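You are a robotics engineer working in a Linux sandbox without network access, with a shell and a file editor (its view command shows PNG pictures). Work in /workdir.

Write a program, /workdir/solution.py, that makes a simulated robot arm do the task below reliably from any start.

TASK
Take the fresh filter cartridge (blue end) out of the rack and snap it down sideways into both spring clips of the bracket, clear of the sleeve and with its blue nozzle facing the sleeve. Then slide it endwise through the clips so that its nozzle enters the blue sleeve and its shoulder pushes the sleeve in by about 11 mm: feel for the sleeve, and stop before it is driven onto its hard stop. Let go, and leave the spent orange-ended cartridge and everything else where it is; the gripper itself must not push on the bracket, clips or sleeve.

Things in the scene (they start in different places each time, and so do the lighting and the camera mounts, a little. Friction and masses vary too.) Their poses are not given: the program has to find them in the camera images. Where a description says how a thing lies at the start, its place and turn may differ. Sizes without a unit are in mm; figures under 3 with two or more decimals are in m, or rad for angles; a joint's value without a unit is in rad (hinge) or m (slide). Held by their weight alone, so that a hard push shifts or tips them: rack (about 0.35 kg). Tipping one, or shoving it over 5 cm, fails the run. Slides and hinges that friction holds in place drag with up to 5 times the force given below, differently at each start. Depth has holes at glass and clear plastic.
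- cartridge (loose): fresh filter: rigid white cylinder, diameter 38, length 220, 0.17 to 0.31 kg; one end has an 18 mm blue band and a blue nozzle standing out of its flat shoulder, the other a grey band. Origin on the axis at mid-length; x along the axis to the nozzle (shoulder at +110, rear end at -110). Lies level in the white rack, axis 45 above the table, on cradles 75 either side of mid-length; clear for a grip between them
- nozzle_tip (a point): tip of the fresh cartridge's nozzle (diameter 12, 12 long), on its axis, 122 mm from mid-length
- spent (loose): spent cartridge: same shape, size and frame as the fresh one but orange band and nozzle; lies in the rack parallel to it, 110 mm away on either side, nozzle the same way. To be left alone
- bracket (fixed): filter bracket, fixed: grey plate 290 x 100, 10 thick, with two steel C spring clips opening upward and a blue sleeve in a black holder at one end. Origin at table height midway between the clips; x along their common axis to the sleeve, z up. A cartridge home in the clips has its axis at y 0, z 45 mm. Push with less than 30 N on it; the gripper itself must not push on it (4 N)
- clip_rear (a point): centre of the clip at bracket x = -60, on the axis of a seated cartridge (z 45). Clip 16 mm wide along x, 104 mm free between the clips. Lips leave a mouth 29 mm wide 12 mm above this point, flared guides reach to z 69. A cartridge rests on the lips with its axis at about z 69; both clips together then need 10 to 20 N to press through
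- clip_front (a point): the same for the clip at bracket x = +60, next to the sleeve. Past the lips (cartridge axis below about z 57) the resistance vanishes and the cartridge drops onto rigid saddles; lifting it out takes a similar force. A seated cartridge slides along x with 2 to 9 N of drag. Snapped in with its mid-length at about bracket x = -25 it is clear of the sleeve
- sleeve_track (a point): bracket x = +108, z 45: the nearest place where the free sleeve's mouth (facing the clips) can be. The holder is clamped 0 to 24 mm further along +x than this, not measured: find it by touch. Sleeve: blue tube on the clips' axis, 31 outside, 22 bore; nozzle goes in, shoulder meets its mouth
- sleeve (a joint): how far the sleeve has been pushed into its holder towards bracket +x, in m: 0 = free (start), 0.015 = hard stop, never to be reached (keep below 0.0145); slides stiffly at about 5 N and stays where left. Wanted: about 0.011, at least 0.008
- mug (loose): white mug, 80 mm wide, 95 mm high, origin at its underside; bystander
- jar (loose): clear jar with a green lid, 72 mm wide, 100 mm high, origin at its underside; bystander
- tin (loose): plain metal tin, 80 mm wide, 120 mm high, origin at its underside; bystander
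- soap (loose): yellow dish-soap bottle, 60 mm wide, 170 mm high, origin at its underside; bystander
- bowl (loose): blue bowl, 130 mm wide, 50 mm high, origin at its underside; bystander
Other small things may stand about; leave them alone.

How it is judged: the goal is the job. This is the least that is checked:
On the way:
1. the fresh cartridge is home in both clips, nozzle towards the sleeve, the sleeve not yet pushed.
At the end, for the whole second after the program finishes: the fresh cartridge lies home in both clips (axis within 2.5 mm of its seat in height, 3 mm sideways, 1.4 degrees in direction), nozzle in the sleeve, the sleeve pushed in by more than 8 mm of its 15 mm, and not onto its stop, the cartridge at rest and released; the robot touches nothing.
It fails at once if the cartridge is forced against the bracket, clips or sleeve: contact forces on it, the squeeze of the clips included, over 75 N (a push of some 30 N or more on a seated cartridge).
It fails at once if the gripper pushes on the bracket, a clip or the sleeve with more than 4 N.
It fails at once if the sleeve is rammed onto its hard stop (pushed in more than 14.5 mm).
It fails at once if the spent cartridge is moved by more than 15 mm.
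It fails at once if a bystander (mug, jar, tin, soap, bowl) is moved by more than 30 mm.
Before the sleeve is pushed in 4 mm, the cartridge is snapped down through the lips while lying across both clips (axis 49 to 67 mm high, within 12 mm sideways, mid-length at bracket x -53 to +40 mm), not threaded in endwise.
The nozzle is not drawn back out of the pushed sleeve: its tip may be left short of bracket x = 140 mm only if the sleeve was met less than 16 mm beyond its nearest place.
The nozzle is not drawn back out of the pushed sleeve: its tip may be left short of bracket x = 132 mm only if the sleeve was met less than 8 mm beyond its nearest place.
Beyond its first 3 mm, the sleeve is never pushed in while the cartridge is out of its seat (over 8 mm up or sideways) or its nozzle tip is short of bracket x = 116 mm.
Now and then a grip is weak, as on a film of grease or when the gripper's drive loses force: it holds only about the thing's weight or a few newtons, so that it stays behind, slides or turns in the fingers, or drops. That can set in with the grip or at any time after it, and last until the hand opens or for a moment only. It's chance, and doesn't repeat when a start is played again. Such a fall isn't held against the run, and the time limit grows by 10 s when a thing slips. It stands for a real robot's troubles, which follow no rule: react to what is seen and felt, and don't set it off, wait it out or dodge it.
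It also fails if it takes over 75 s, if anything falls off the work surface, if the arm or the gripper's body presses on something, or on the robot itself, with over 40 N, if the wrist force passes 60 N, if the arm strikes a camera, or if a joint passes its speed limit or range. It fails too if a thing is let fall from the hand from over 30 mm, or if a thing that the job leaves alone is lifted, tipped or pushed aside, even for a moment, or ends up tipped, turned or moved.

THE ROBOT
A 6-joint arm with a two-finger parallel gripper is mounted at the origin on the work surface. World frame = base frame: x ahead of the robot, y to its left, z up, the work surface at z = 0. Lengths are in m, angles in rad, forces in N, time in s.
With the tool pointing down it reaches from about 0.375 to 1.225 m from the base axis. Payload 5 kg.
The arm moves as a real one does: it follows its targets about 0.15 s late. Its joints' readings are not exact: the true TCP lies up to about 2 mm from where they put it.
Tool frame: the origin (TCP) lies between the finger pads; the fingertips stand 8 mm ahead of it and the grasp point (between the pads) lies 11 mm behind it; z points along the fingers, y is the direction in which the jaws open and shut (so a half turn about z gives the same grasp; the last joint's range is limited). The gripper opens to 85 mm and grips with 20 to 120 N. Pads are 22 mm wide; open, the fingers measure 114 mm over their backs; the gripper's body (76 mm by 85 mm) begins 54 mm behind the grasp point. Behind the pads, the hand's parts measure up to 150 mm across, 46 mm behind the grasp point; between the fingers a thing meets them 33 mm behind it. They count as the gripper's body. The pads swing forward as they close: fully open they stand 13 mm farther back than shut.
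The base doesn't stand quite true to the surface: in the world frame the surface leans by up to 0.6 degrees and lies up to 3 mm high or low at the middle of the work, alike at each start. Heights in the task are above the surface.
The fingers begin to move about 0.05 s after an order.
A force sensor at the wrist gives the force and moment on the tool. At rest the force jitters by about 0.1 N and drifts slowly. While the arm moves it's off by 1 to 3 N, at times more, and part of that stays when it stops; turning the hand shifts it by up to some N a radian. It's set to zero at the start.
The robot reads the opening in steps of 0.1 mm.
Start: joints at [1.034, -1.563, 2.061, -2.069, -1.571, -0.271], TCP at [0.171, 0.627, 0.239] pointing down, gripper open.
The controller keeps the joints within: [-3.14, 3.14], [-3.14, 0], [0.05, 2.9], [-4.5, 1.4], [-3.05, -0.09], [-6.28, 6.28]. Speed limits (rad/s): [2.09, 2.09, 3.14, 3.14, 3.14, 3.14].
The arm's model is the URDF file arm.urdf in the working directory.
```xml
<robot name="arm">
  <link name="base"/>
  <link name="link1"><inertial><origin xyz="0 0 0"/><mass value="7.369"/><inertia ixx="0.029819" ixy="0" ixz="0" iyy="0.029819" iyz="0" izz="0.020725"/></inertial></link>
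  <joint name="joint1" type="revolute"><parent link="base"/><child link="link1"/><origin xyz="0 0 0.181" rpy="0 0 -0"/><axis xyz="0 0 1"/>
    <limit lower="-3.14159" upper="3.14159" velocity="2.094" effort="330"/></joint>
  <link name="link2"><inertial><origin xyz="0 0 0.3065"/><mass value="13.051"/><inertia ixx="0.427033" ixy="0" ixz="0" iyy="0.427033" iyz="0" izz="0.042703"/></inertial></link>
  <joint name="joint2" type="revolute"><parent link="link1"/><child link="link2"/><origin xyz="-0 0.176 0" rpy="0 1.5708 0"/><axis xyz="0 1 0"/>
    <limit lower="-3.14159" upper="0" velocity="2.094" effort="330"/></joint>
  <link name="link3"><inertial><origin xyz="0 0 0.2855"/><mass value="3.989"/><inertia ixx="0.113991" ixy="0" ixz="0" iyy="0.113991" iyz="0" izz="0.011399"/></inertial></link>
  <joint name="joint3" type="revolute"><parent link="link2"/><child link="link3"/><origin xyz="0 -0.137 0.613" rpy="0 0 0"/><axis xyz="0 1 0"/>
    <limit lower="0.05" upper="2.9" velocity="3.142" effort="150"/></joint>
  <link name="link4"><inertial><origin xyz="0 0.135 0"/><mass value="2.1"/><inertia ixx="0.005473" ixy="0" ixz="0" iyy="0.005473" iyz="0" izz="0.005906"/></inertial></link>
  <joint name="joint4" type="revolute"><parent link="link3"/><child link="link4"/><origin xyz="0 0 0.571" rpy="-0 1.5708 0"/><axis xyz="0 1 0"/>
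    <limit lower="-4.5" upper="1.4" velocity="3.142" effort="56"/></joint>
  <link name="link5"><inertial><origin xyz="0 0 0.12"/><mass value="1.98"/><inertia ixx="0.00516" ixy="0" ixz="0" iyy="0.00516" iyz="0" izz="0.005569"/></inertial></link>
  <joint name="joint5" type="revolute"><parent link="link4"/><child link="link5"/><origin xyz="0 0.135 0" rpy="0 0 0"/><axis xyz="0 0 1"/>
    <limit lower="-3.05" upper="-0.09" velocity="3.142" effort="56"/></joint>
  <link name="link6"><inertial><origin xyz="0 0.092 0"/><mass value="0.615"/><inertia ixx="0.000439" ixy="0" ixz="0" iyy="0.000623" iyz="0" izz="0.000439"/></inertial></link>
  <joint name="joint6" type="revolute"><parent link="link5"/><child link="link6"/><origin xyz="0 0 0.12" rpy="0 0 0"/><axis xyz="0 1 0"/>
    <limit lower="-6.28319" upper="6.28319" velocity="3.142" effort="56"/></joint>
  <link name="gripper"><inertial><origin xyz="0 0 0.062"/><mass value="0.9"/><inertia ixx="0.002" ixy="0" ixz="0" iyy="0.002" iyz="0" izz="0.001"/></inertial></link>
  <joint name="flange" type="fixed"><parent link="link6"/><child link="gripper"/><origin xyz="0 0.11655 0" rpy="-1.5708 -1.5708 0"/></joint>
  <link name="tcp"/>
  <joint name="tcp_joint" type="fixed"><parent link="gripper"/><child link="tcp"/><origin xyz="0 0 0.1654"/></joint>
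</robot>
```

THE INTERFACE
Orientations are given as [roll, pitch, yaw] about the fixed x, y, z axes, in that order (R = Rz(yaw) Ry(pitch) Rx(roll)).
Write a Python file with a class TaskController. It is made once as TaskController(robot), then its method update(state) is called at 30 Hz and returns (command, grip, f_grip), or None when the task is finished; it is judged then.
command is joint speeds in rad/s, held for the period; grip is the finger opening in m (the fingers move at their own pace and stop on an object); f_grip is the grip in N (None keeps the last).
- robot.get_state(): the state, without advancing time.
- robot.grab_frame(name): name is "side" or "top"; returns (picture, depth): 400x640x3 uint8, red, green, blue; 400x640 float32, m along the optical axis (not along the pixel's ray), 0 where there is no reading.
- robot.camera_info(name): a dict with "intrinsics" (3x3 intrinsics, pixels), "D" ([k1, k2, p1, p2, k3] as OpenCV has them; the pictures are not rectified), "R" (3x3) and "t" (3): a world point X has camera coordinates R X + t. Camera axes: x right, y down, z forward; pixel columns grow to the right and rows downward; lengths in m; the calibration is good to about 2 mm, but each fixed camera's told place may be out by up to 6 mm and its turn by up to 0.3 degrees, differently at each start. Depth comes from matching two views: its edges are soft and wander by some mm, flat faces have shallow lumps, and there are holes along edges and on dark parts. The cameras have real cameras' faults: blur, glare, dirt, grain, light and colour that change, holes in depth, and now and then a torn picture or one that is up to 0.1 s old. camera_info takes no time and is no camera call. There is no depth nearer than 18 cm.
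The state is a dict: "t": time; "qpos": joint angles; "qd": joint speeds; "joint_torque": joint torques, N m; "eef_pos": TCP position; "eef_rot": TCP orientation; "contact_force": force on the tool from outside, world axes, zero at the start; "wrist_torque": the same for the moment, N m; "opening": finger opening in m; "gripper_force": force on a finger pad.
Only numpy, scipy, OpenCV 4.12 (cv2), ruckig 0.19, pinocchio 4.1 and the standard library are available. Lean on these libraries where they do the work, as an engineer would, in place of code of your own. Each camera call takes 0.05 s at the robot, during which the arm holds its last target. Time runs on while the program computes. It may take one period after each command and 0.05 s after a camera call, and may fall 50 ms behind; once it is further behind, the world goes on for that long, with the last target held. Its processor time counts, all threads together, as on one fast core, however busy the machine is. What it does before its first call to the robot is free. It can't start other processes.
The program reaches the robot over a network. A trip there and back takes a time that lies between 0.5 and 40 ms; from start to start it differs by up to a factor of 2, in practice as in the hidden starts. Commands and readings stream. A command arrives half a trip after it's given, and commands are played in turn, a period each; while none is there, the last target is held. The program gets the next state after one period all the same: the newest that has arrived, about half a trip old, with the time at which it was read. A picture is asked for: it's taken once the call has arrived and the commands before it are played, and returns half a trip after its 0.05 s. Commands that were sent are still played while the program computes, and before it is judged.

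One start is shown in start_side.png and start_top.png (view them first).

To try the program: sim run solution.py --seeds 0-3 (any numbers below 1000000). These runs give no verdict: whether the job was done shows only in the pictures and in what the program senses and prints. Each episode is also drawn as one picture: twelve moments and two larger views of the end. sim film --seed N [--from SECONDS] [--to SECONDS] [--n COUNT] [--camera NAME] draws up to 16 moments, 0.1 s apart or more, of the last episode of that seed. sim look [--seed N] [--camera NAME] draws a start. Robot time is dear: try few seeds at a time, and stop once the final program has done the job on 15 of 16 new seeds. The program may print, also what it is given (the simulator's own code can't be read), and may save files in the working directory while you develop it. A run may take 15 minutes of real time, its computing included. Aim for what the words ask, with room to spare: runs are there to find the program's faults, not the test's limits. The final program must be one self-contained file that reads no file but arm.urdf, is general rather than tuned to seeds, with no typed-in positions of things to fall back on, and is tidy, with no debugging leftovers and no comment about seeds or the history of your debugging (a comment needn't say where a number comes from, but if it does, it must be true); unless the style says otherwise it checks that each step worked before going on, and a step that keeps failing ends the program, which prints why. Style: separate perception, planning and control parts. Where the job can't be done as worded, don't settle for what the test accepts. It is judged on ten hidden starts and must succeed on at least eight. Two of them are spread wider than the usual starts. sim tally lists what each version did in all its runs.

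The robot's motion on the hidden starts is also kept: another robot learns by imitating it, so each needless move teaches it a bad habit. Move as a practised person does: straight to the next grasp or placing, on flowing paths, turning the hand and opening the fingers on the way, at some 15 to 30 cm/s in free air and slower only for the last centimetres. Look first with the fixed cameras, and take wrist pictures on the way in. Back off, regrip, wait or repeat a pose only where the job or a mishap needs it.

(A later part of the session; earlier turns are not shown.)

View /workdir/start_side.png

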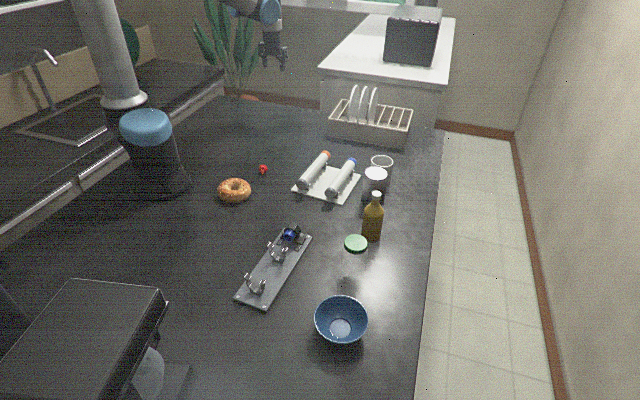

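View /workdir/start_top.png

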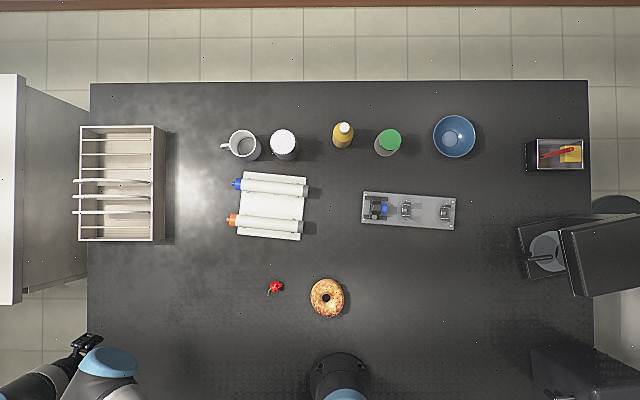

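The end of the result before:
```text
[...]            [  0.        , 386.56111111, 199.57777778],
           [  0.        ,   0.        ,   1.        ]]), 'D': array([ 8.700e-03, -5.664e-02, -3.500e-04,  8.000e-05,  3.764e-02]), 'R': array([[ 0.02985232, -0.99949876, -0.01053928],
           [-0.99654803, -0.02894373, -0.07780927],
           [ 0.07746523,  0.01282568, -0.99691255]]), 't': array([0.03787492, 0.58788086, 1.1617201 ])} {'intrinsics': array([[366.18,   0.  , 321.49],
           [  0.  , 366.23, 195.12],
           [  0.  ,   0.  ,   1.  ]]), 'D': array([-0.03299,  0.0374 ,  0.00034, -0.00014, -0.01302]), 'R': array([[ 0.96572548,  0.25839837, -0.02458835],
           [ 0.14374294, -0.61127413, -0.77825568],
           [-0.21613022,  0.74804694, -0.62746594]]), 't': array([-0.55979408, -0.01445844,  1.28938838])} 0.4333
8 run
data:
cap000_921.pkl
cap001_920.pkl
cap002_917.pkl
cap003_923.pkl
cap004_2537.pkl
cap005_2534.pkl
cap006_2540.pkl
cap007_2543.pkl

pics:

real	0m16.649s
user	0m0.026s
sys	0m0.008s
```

```bash
cd /workdir; cat > v.py <<'E'
import pickle,glob,cv2,numpy as np
fs=sorted(glob.glob('data/cap*'))
ims=[pickle.load(open(f,'rb'))['top']['fr'][0][0] for f in fs]
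cv2.imwrite('pics/tops.png',np.vstack([np.hstack(ims[i:i+2]) for i in range(0,8,2)])[...,::-1])
ims=[pickle.load(open(f,'rb'))['side']['fr'][0][0] for f in fs]
cv2.imwrite('pics/sides.png',np.vstack([np.hstack(ims[i:i+2]) for i in range(0,8,2)])[...,::-1])
E
python3 v.py; python3 -c "import matplotlib; print(matplotlib.__version__)"; ls pics
```

View /workdir/pics/tops.png

View /workdir/pics/sides.png

```text
sides.png
tops.png
Traceback (most recent call last):
  File "<string>", line 1, in <module>
    import matplotlib; print(matplotlib.__version__)
    ^^^^^^^^^^^^^^^^^
ModuleNotFoundError: No module named 'matplotlib'
```

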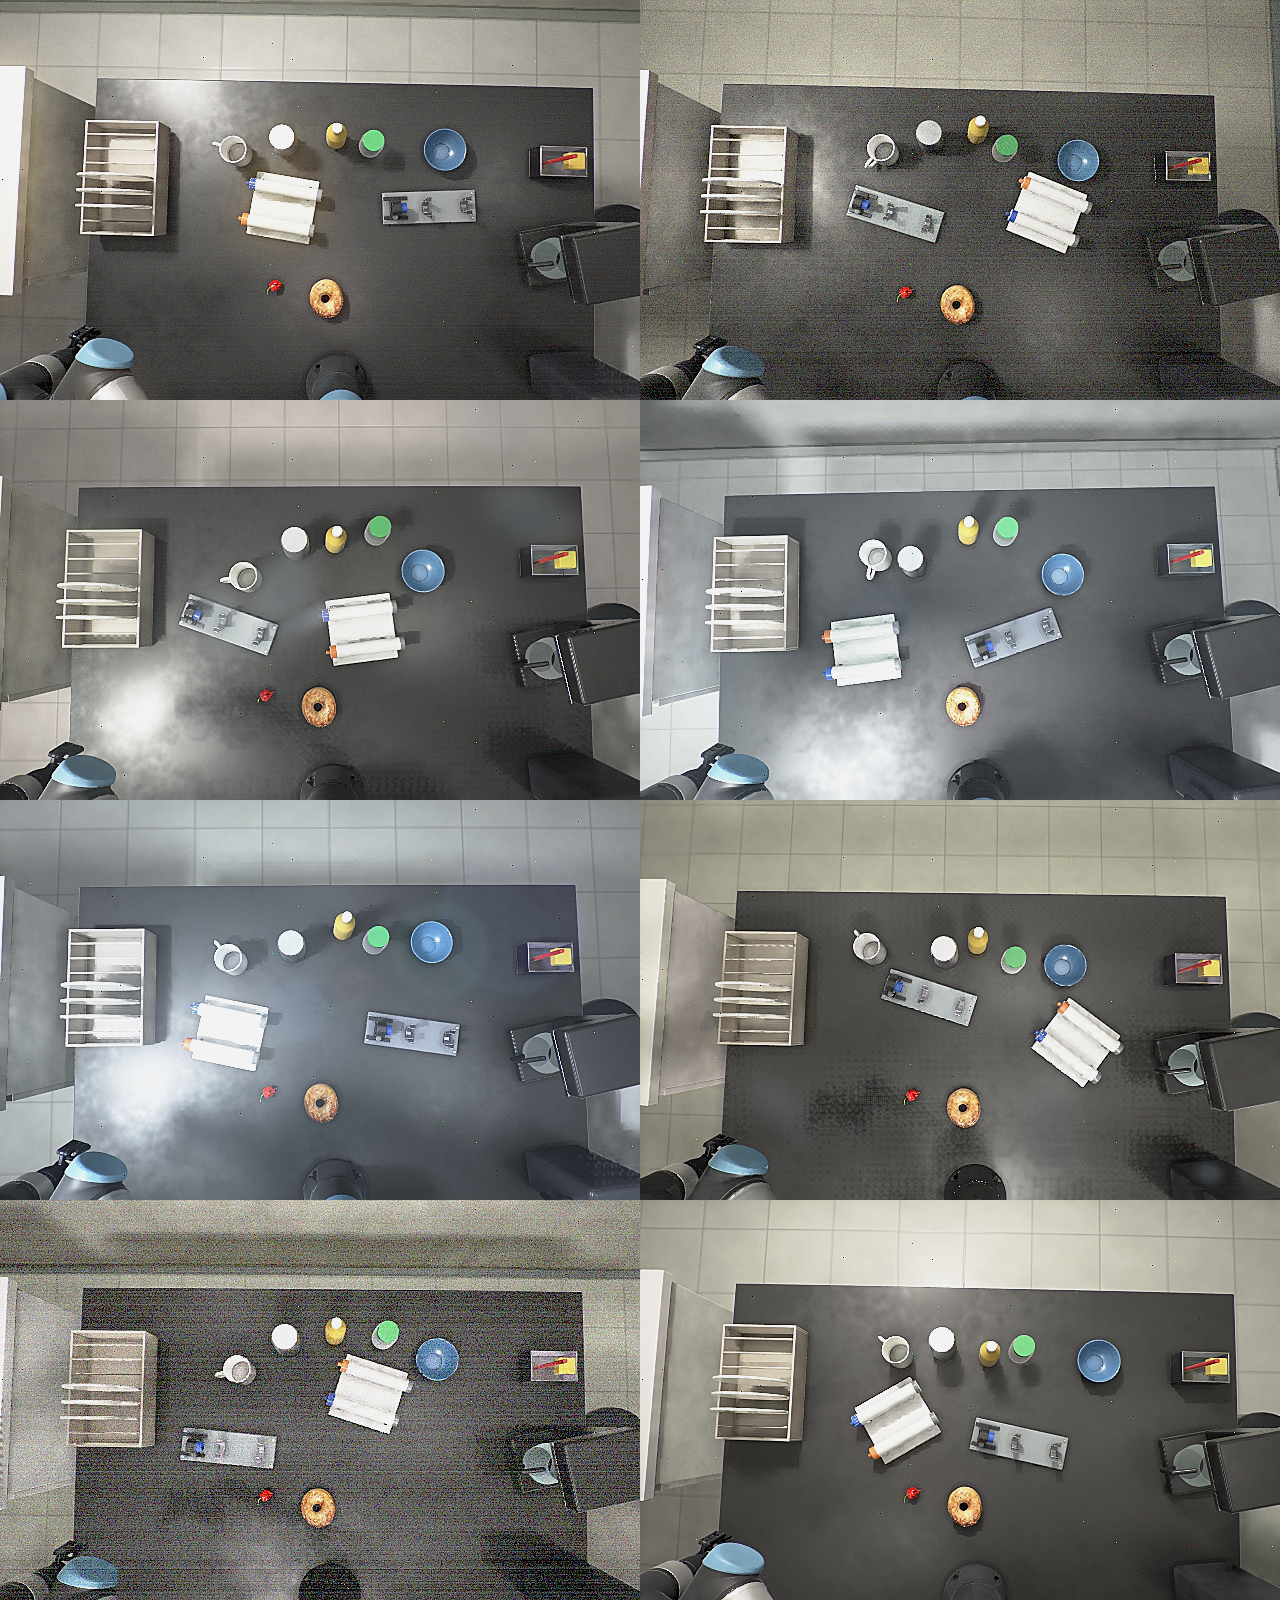

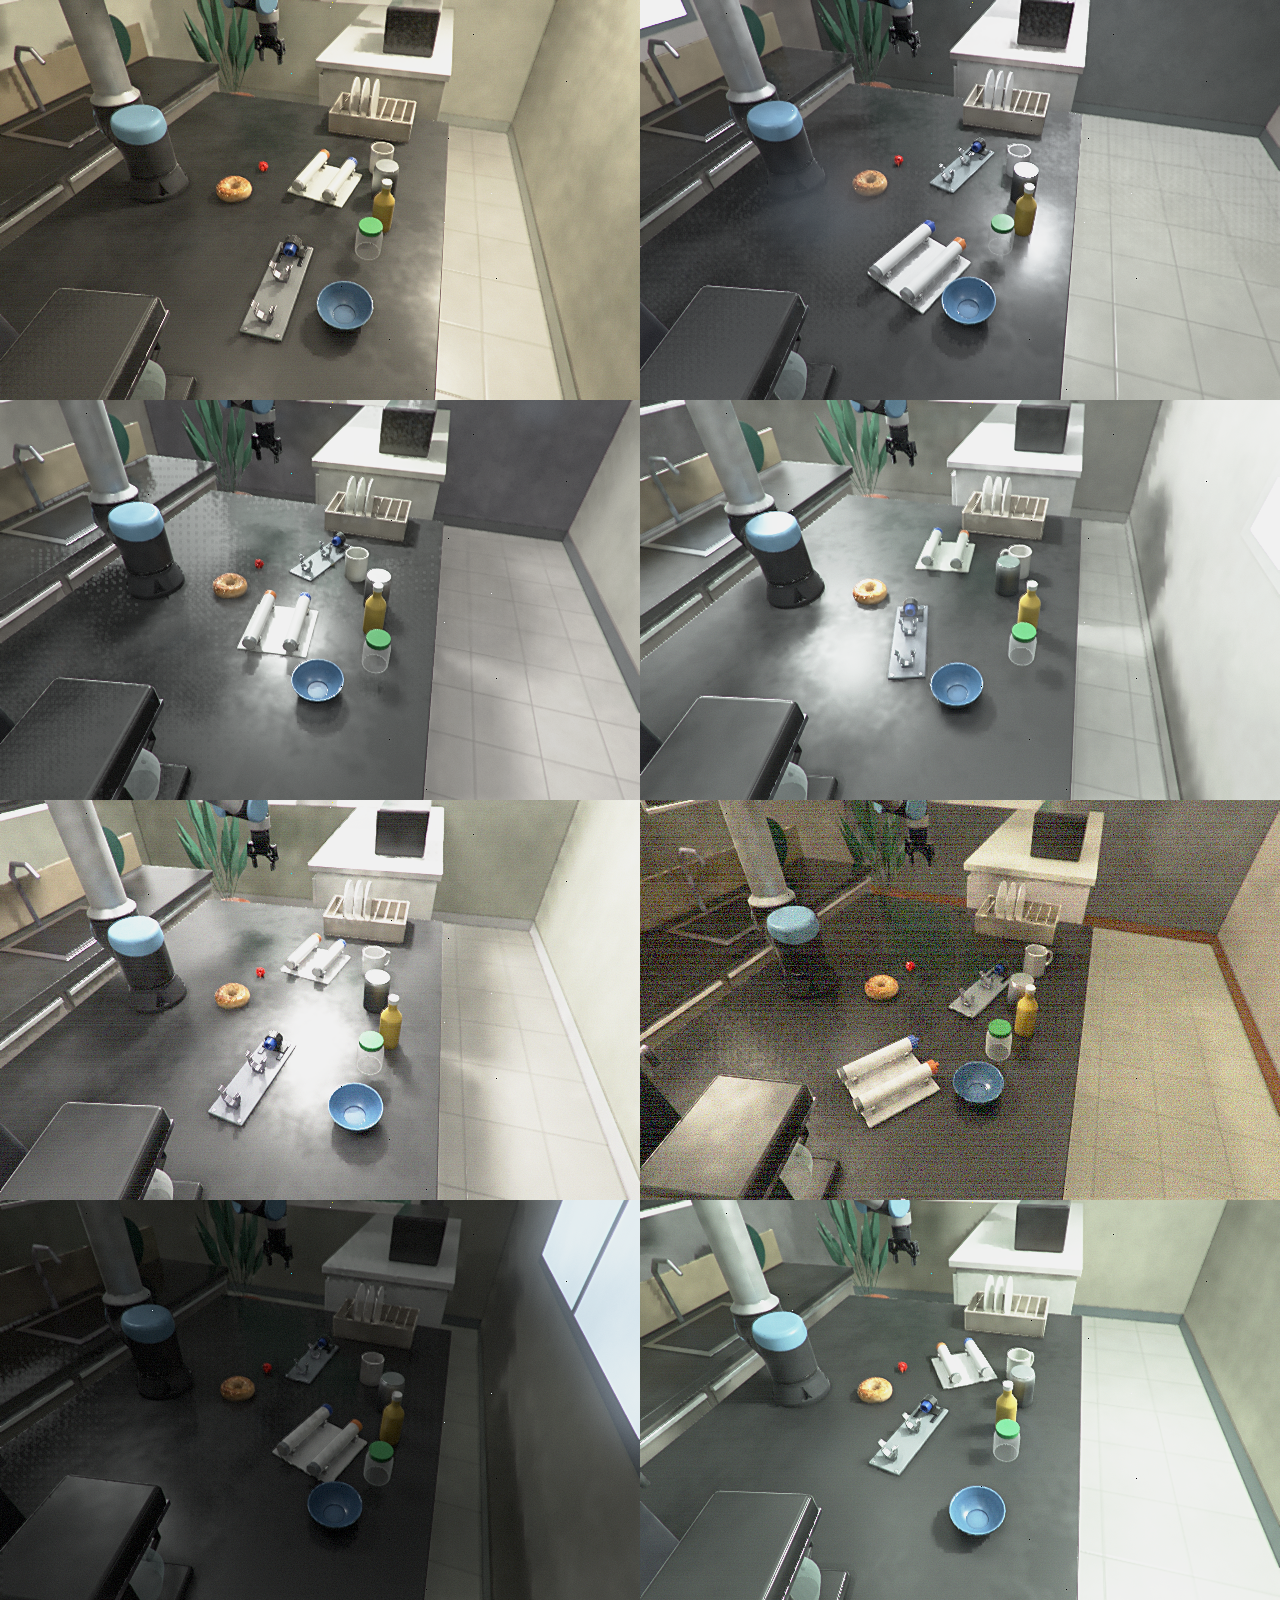

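```bash
cd /workdir; cat > v2.py <<'E'
import pickle,glob,cv2,numpy as np
fs=sorted(glob.glob('data/cap*'))
def cloud(info,d):
    u,v=np.meshgrid(np.arange(640.),np.arange(400.))
    n=cv2.undistortPoints(np.stack([u,v],-1).reshape(-1,1,2),info['intrinsics'],info['D']).reshape(400,640,2)
    P=np.dstack([n*d[...,None],d])
    return (P-info['t'])@info['R']
rows=[]
for f in fs[:8:2]:
    D=pickle.load(open(f,'rb'))['top']
    im=np.mean([x[0] for x in D['fr']],0).astype(np.uint8)
    ds=np.array([x[1] for x in D['fr']]); d=ds.sum(0)/np.maximum((ds>0).sum(0),1)
    W=cloud(D['info'],d)
    h=cv2.applyColorMap(np.clip((W[...,2]+.015)/.09*255,0,255).astype(np.uint8),cv2.COLORMAP_TURBO); h[d==0]=0
    c=lambda a:cv2.resize(a[150:290,160:490],None,fx=3,fy=3,interpolation=cv2.INTER_CUBIC)
    rows.append(np.hstack([c(im[...,::-1]),c(h)]))
    print(np.std(ds[:,260:280,350:400],0).mean(), W[260:280,350:400,2].mean(), W[260:280,350:400,2].std(), -D['info']['R'].T@D['info']['t'])
cv2.imwrite('pics/a.png',np.vstack(rows))
E
python3 v2.py
```

View /workdir/pics/a.png

```text
0.008611444 0.004524880633797959 0.0018097891602632677 [0.52240244 0.04964134 1.22642687]
0.013934325 0.0060924198516479925 0.0023724945956534525 [0.51543502 0.03880647 1.19919304]
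0.015913248 -0.006311725887300422 0.0022704726604177924 [0.50788863 0.06126877 1.21123147]
0.015273921 0.0004551467631795679 0.0021614533545703776 [0.53505654 0.03528043 1.21372646]
```

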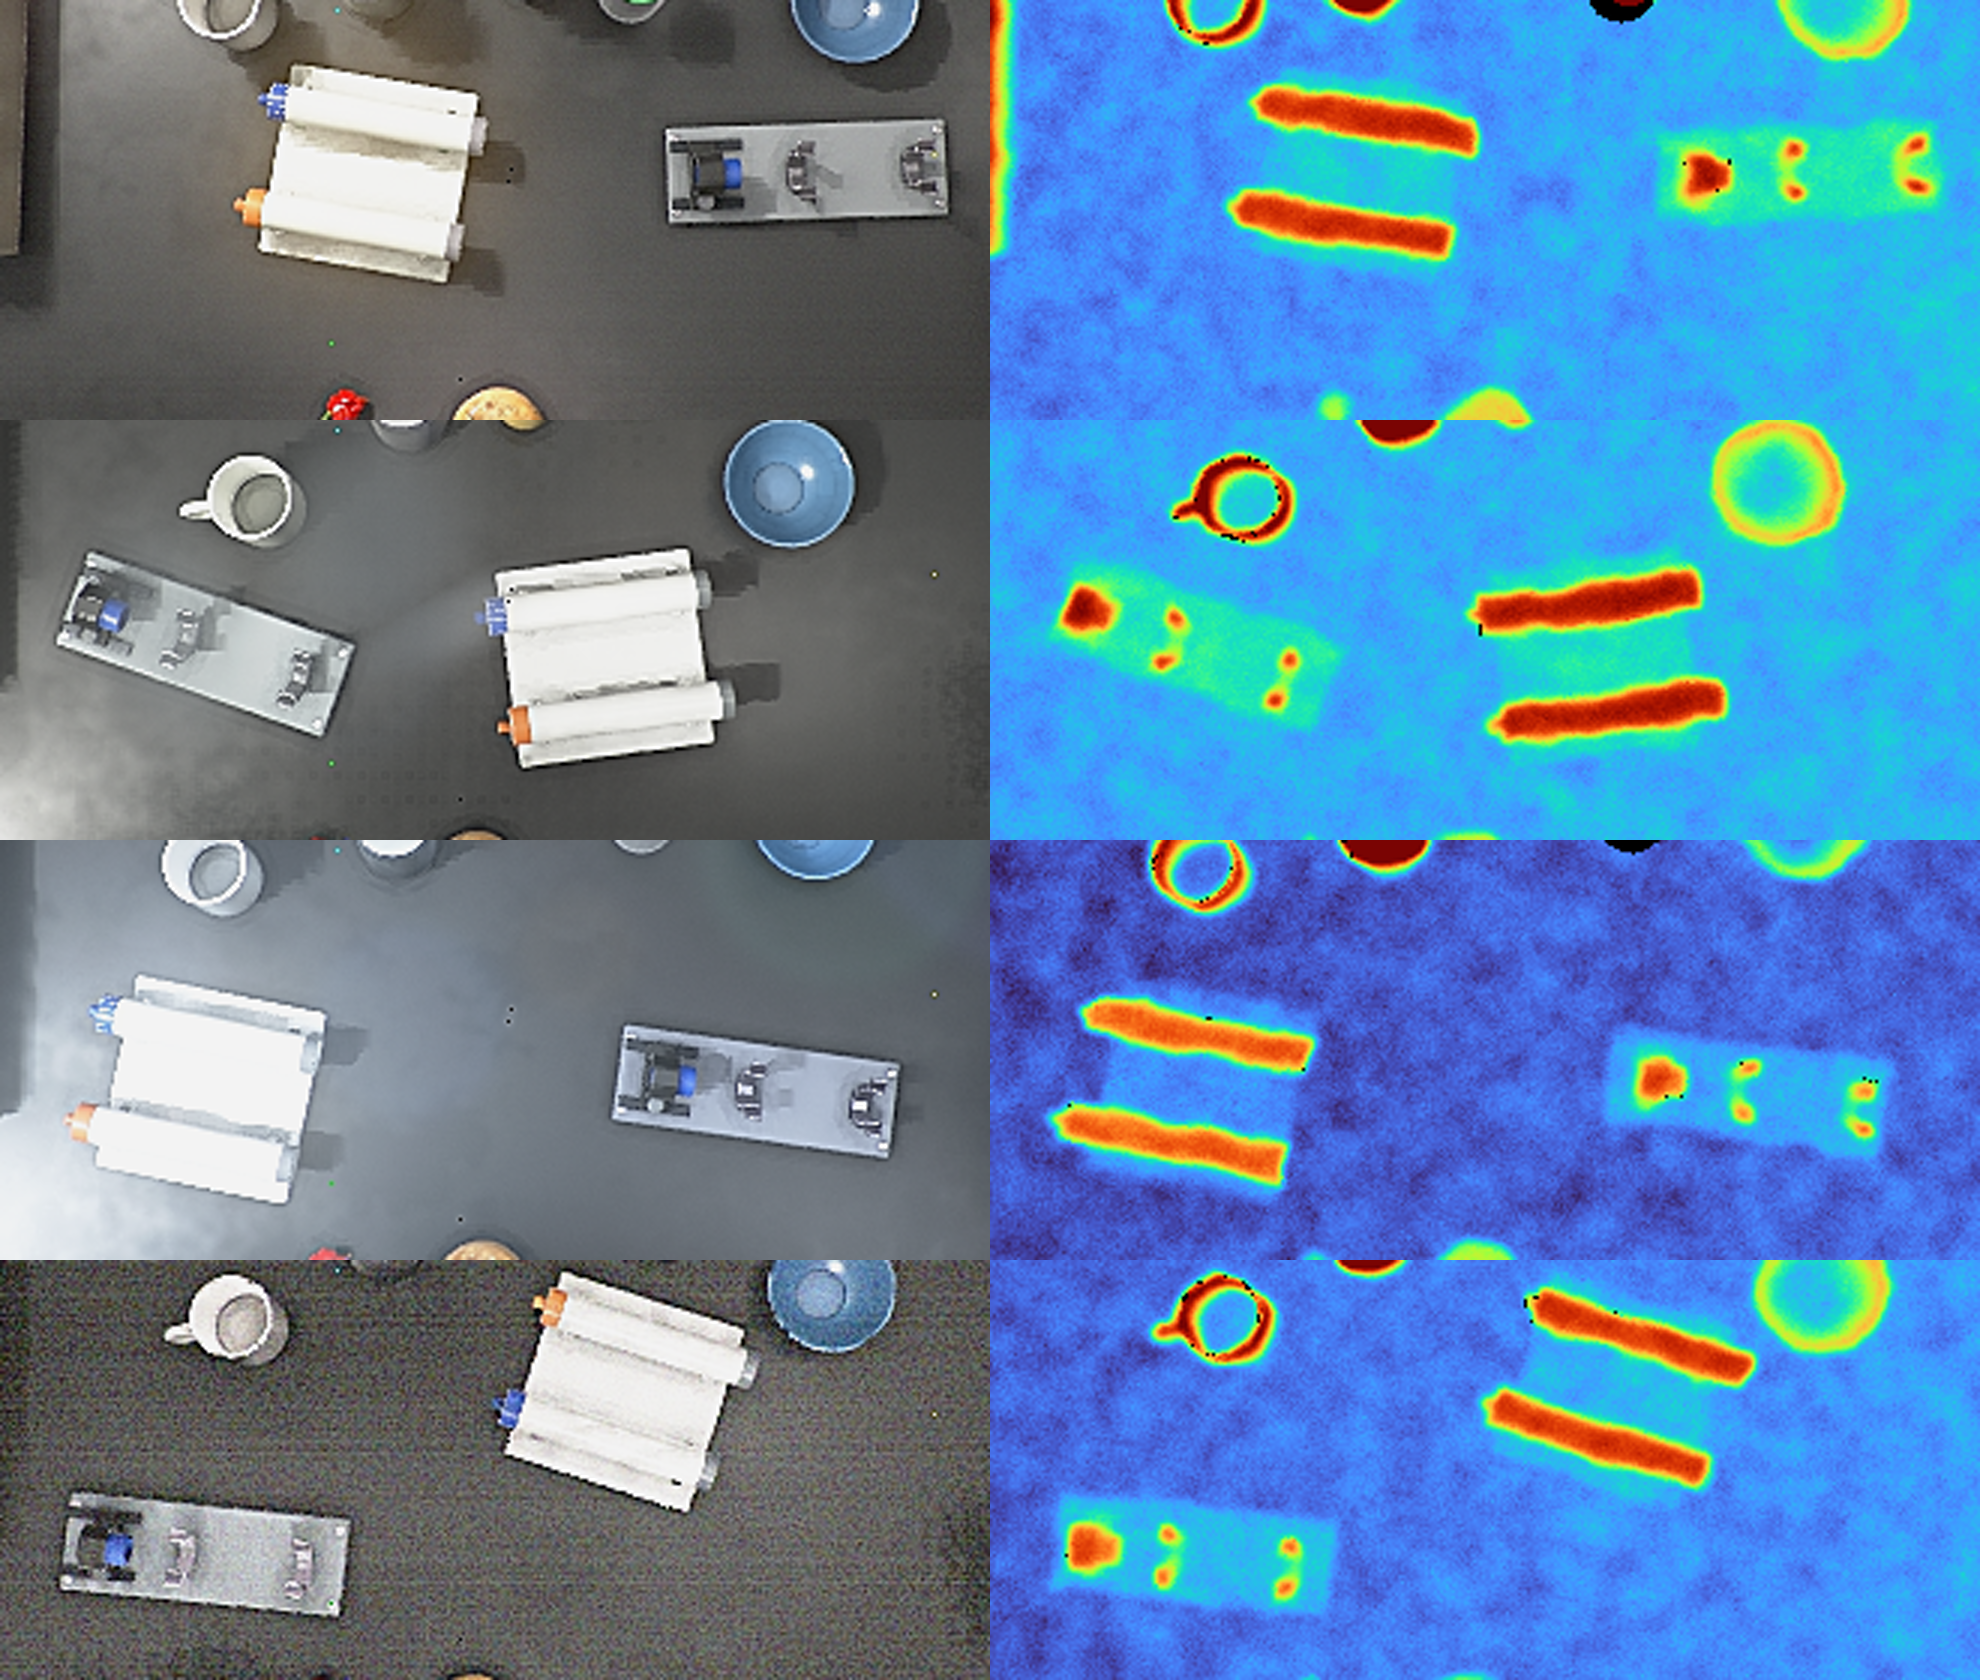

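```bash
cd /workdir; cat > v3.py <<'E'
import pickle,glob,cv2,numpy as np
np.set_printoptions(precision=2,suppress=True)
fs=sorted(glob.glob('data/cap*'))
def cloud(info,d):
    u,v=np.meshgrid(np.arange(640.),np.arange(400.))
    n=cv2.undistortPoints(np.stack([u,v],-1).reshape(-1,1,2),info['intrinsics'],info['D']).reshape(400,640,2)
    P=np.dstack([n*d[...,None],d])
    return (P-info['t'])@info['R']
rows=[];res=[]
for f in fs:
  row=[];rr=[]
  for cam in ('top','side'):
    D=pickle.load(open(f,'rb'))[cam]
    im=np.mean([x[0] for x in D['fr']],0).astype(np.uint8)
    ds=np.array([x[1] for x in D['fr']]); d=ds.sum(0)/np.maximum((ds>0).sum(0),1)
    W=cloud(D['info'],d)
    m=(d>0)&(W[...,0]>.2)&(W[...,0]<.9)&(abs(W[...,1])<.55)&(abs(W[...,2])<.03)
    P=W[m];A=np.c_[P[:,0]-.6,P[:,1],np.ones(len(P))];k=np.ones(len(P),bool)
    for t in(.012,.008,.005,.005,.005):
        c=np.linalg.lstsq(A[k],P[k,2],rcond=None)[0];k=abs(A@c-P[:,2])<t
    rr+=[np.degrees(c[0]),np.degrees(c[1]),c[2]*1e3]
    r=W[...,2]-(c[0]*(W[...,0]-.6)+c[1]*W[...,1]+c[2])
    h=cv2.applyColorMap(np.clip((r+.01)/.03*255,0,255).astype(np.uint8),cv2.COLORMAP_TURBO); h[d==0]=0
    row.append(h)
  res.append(rr);rows.append(np.hstack(row))
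res=np.array(res);print(res,res.mean(0),res.std(0))
cv2.imwrite('pics/a.png',np.vstack(rows[:4]))
rows=[]
for f in fs[:8]:
    D=pickle.load(open(f,'rb'))['side']
    im=np.mean([x[0] for x in D['fr']],0).astype(np.uint8)
    rows.append(cv2.resize(im[130:350,210:410,::-1],None,fx=2.5,fy=2.5,interpolation=cv2.INTER_CUBIC))
cv2.imwrite('pics/b.png',np.vstack([np.hstack(rows[:4]),np.hstack(rows[4:])]))
E
python3 v3.py
```

View /workdir/pics/a.png

View /workdir/pics/b.png

```text
[[-0.07 -0.42  3.74 -0.01 -0.47  0.71]
 [ 0.16 -0.19  5.37  0.25 -0.12  4.37]
 [-0.03 -0.15  5.66 -0.26 -0.04  4.28]
 [-0.1   0.1  -0.5  -0.21 -0.22 -2.52]
 [-0.05 -0.19 -5.41  0.04 -0.05  3.79]
 [-0.11 -0.23  0.58 -0.24 -0.07  2.56]
 [-0.   -0.46 -0.65  0.14 -0.28 -0.47]
 [ 0.18 -0.26  0.74 -0.   -0.16  5.77]] [-0.   -0.22  1.19 -0.04 -0.18  2.31] [0.1  0.16 3.43 0.17 0.14 2.65]
```

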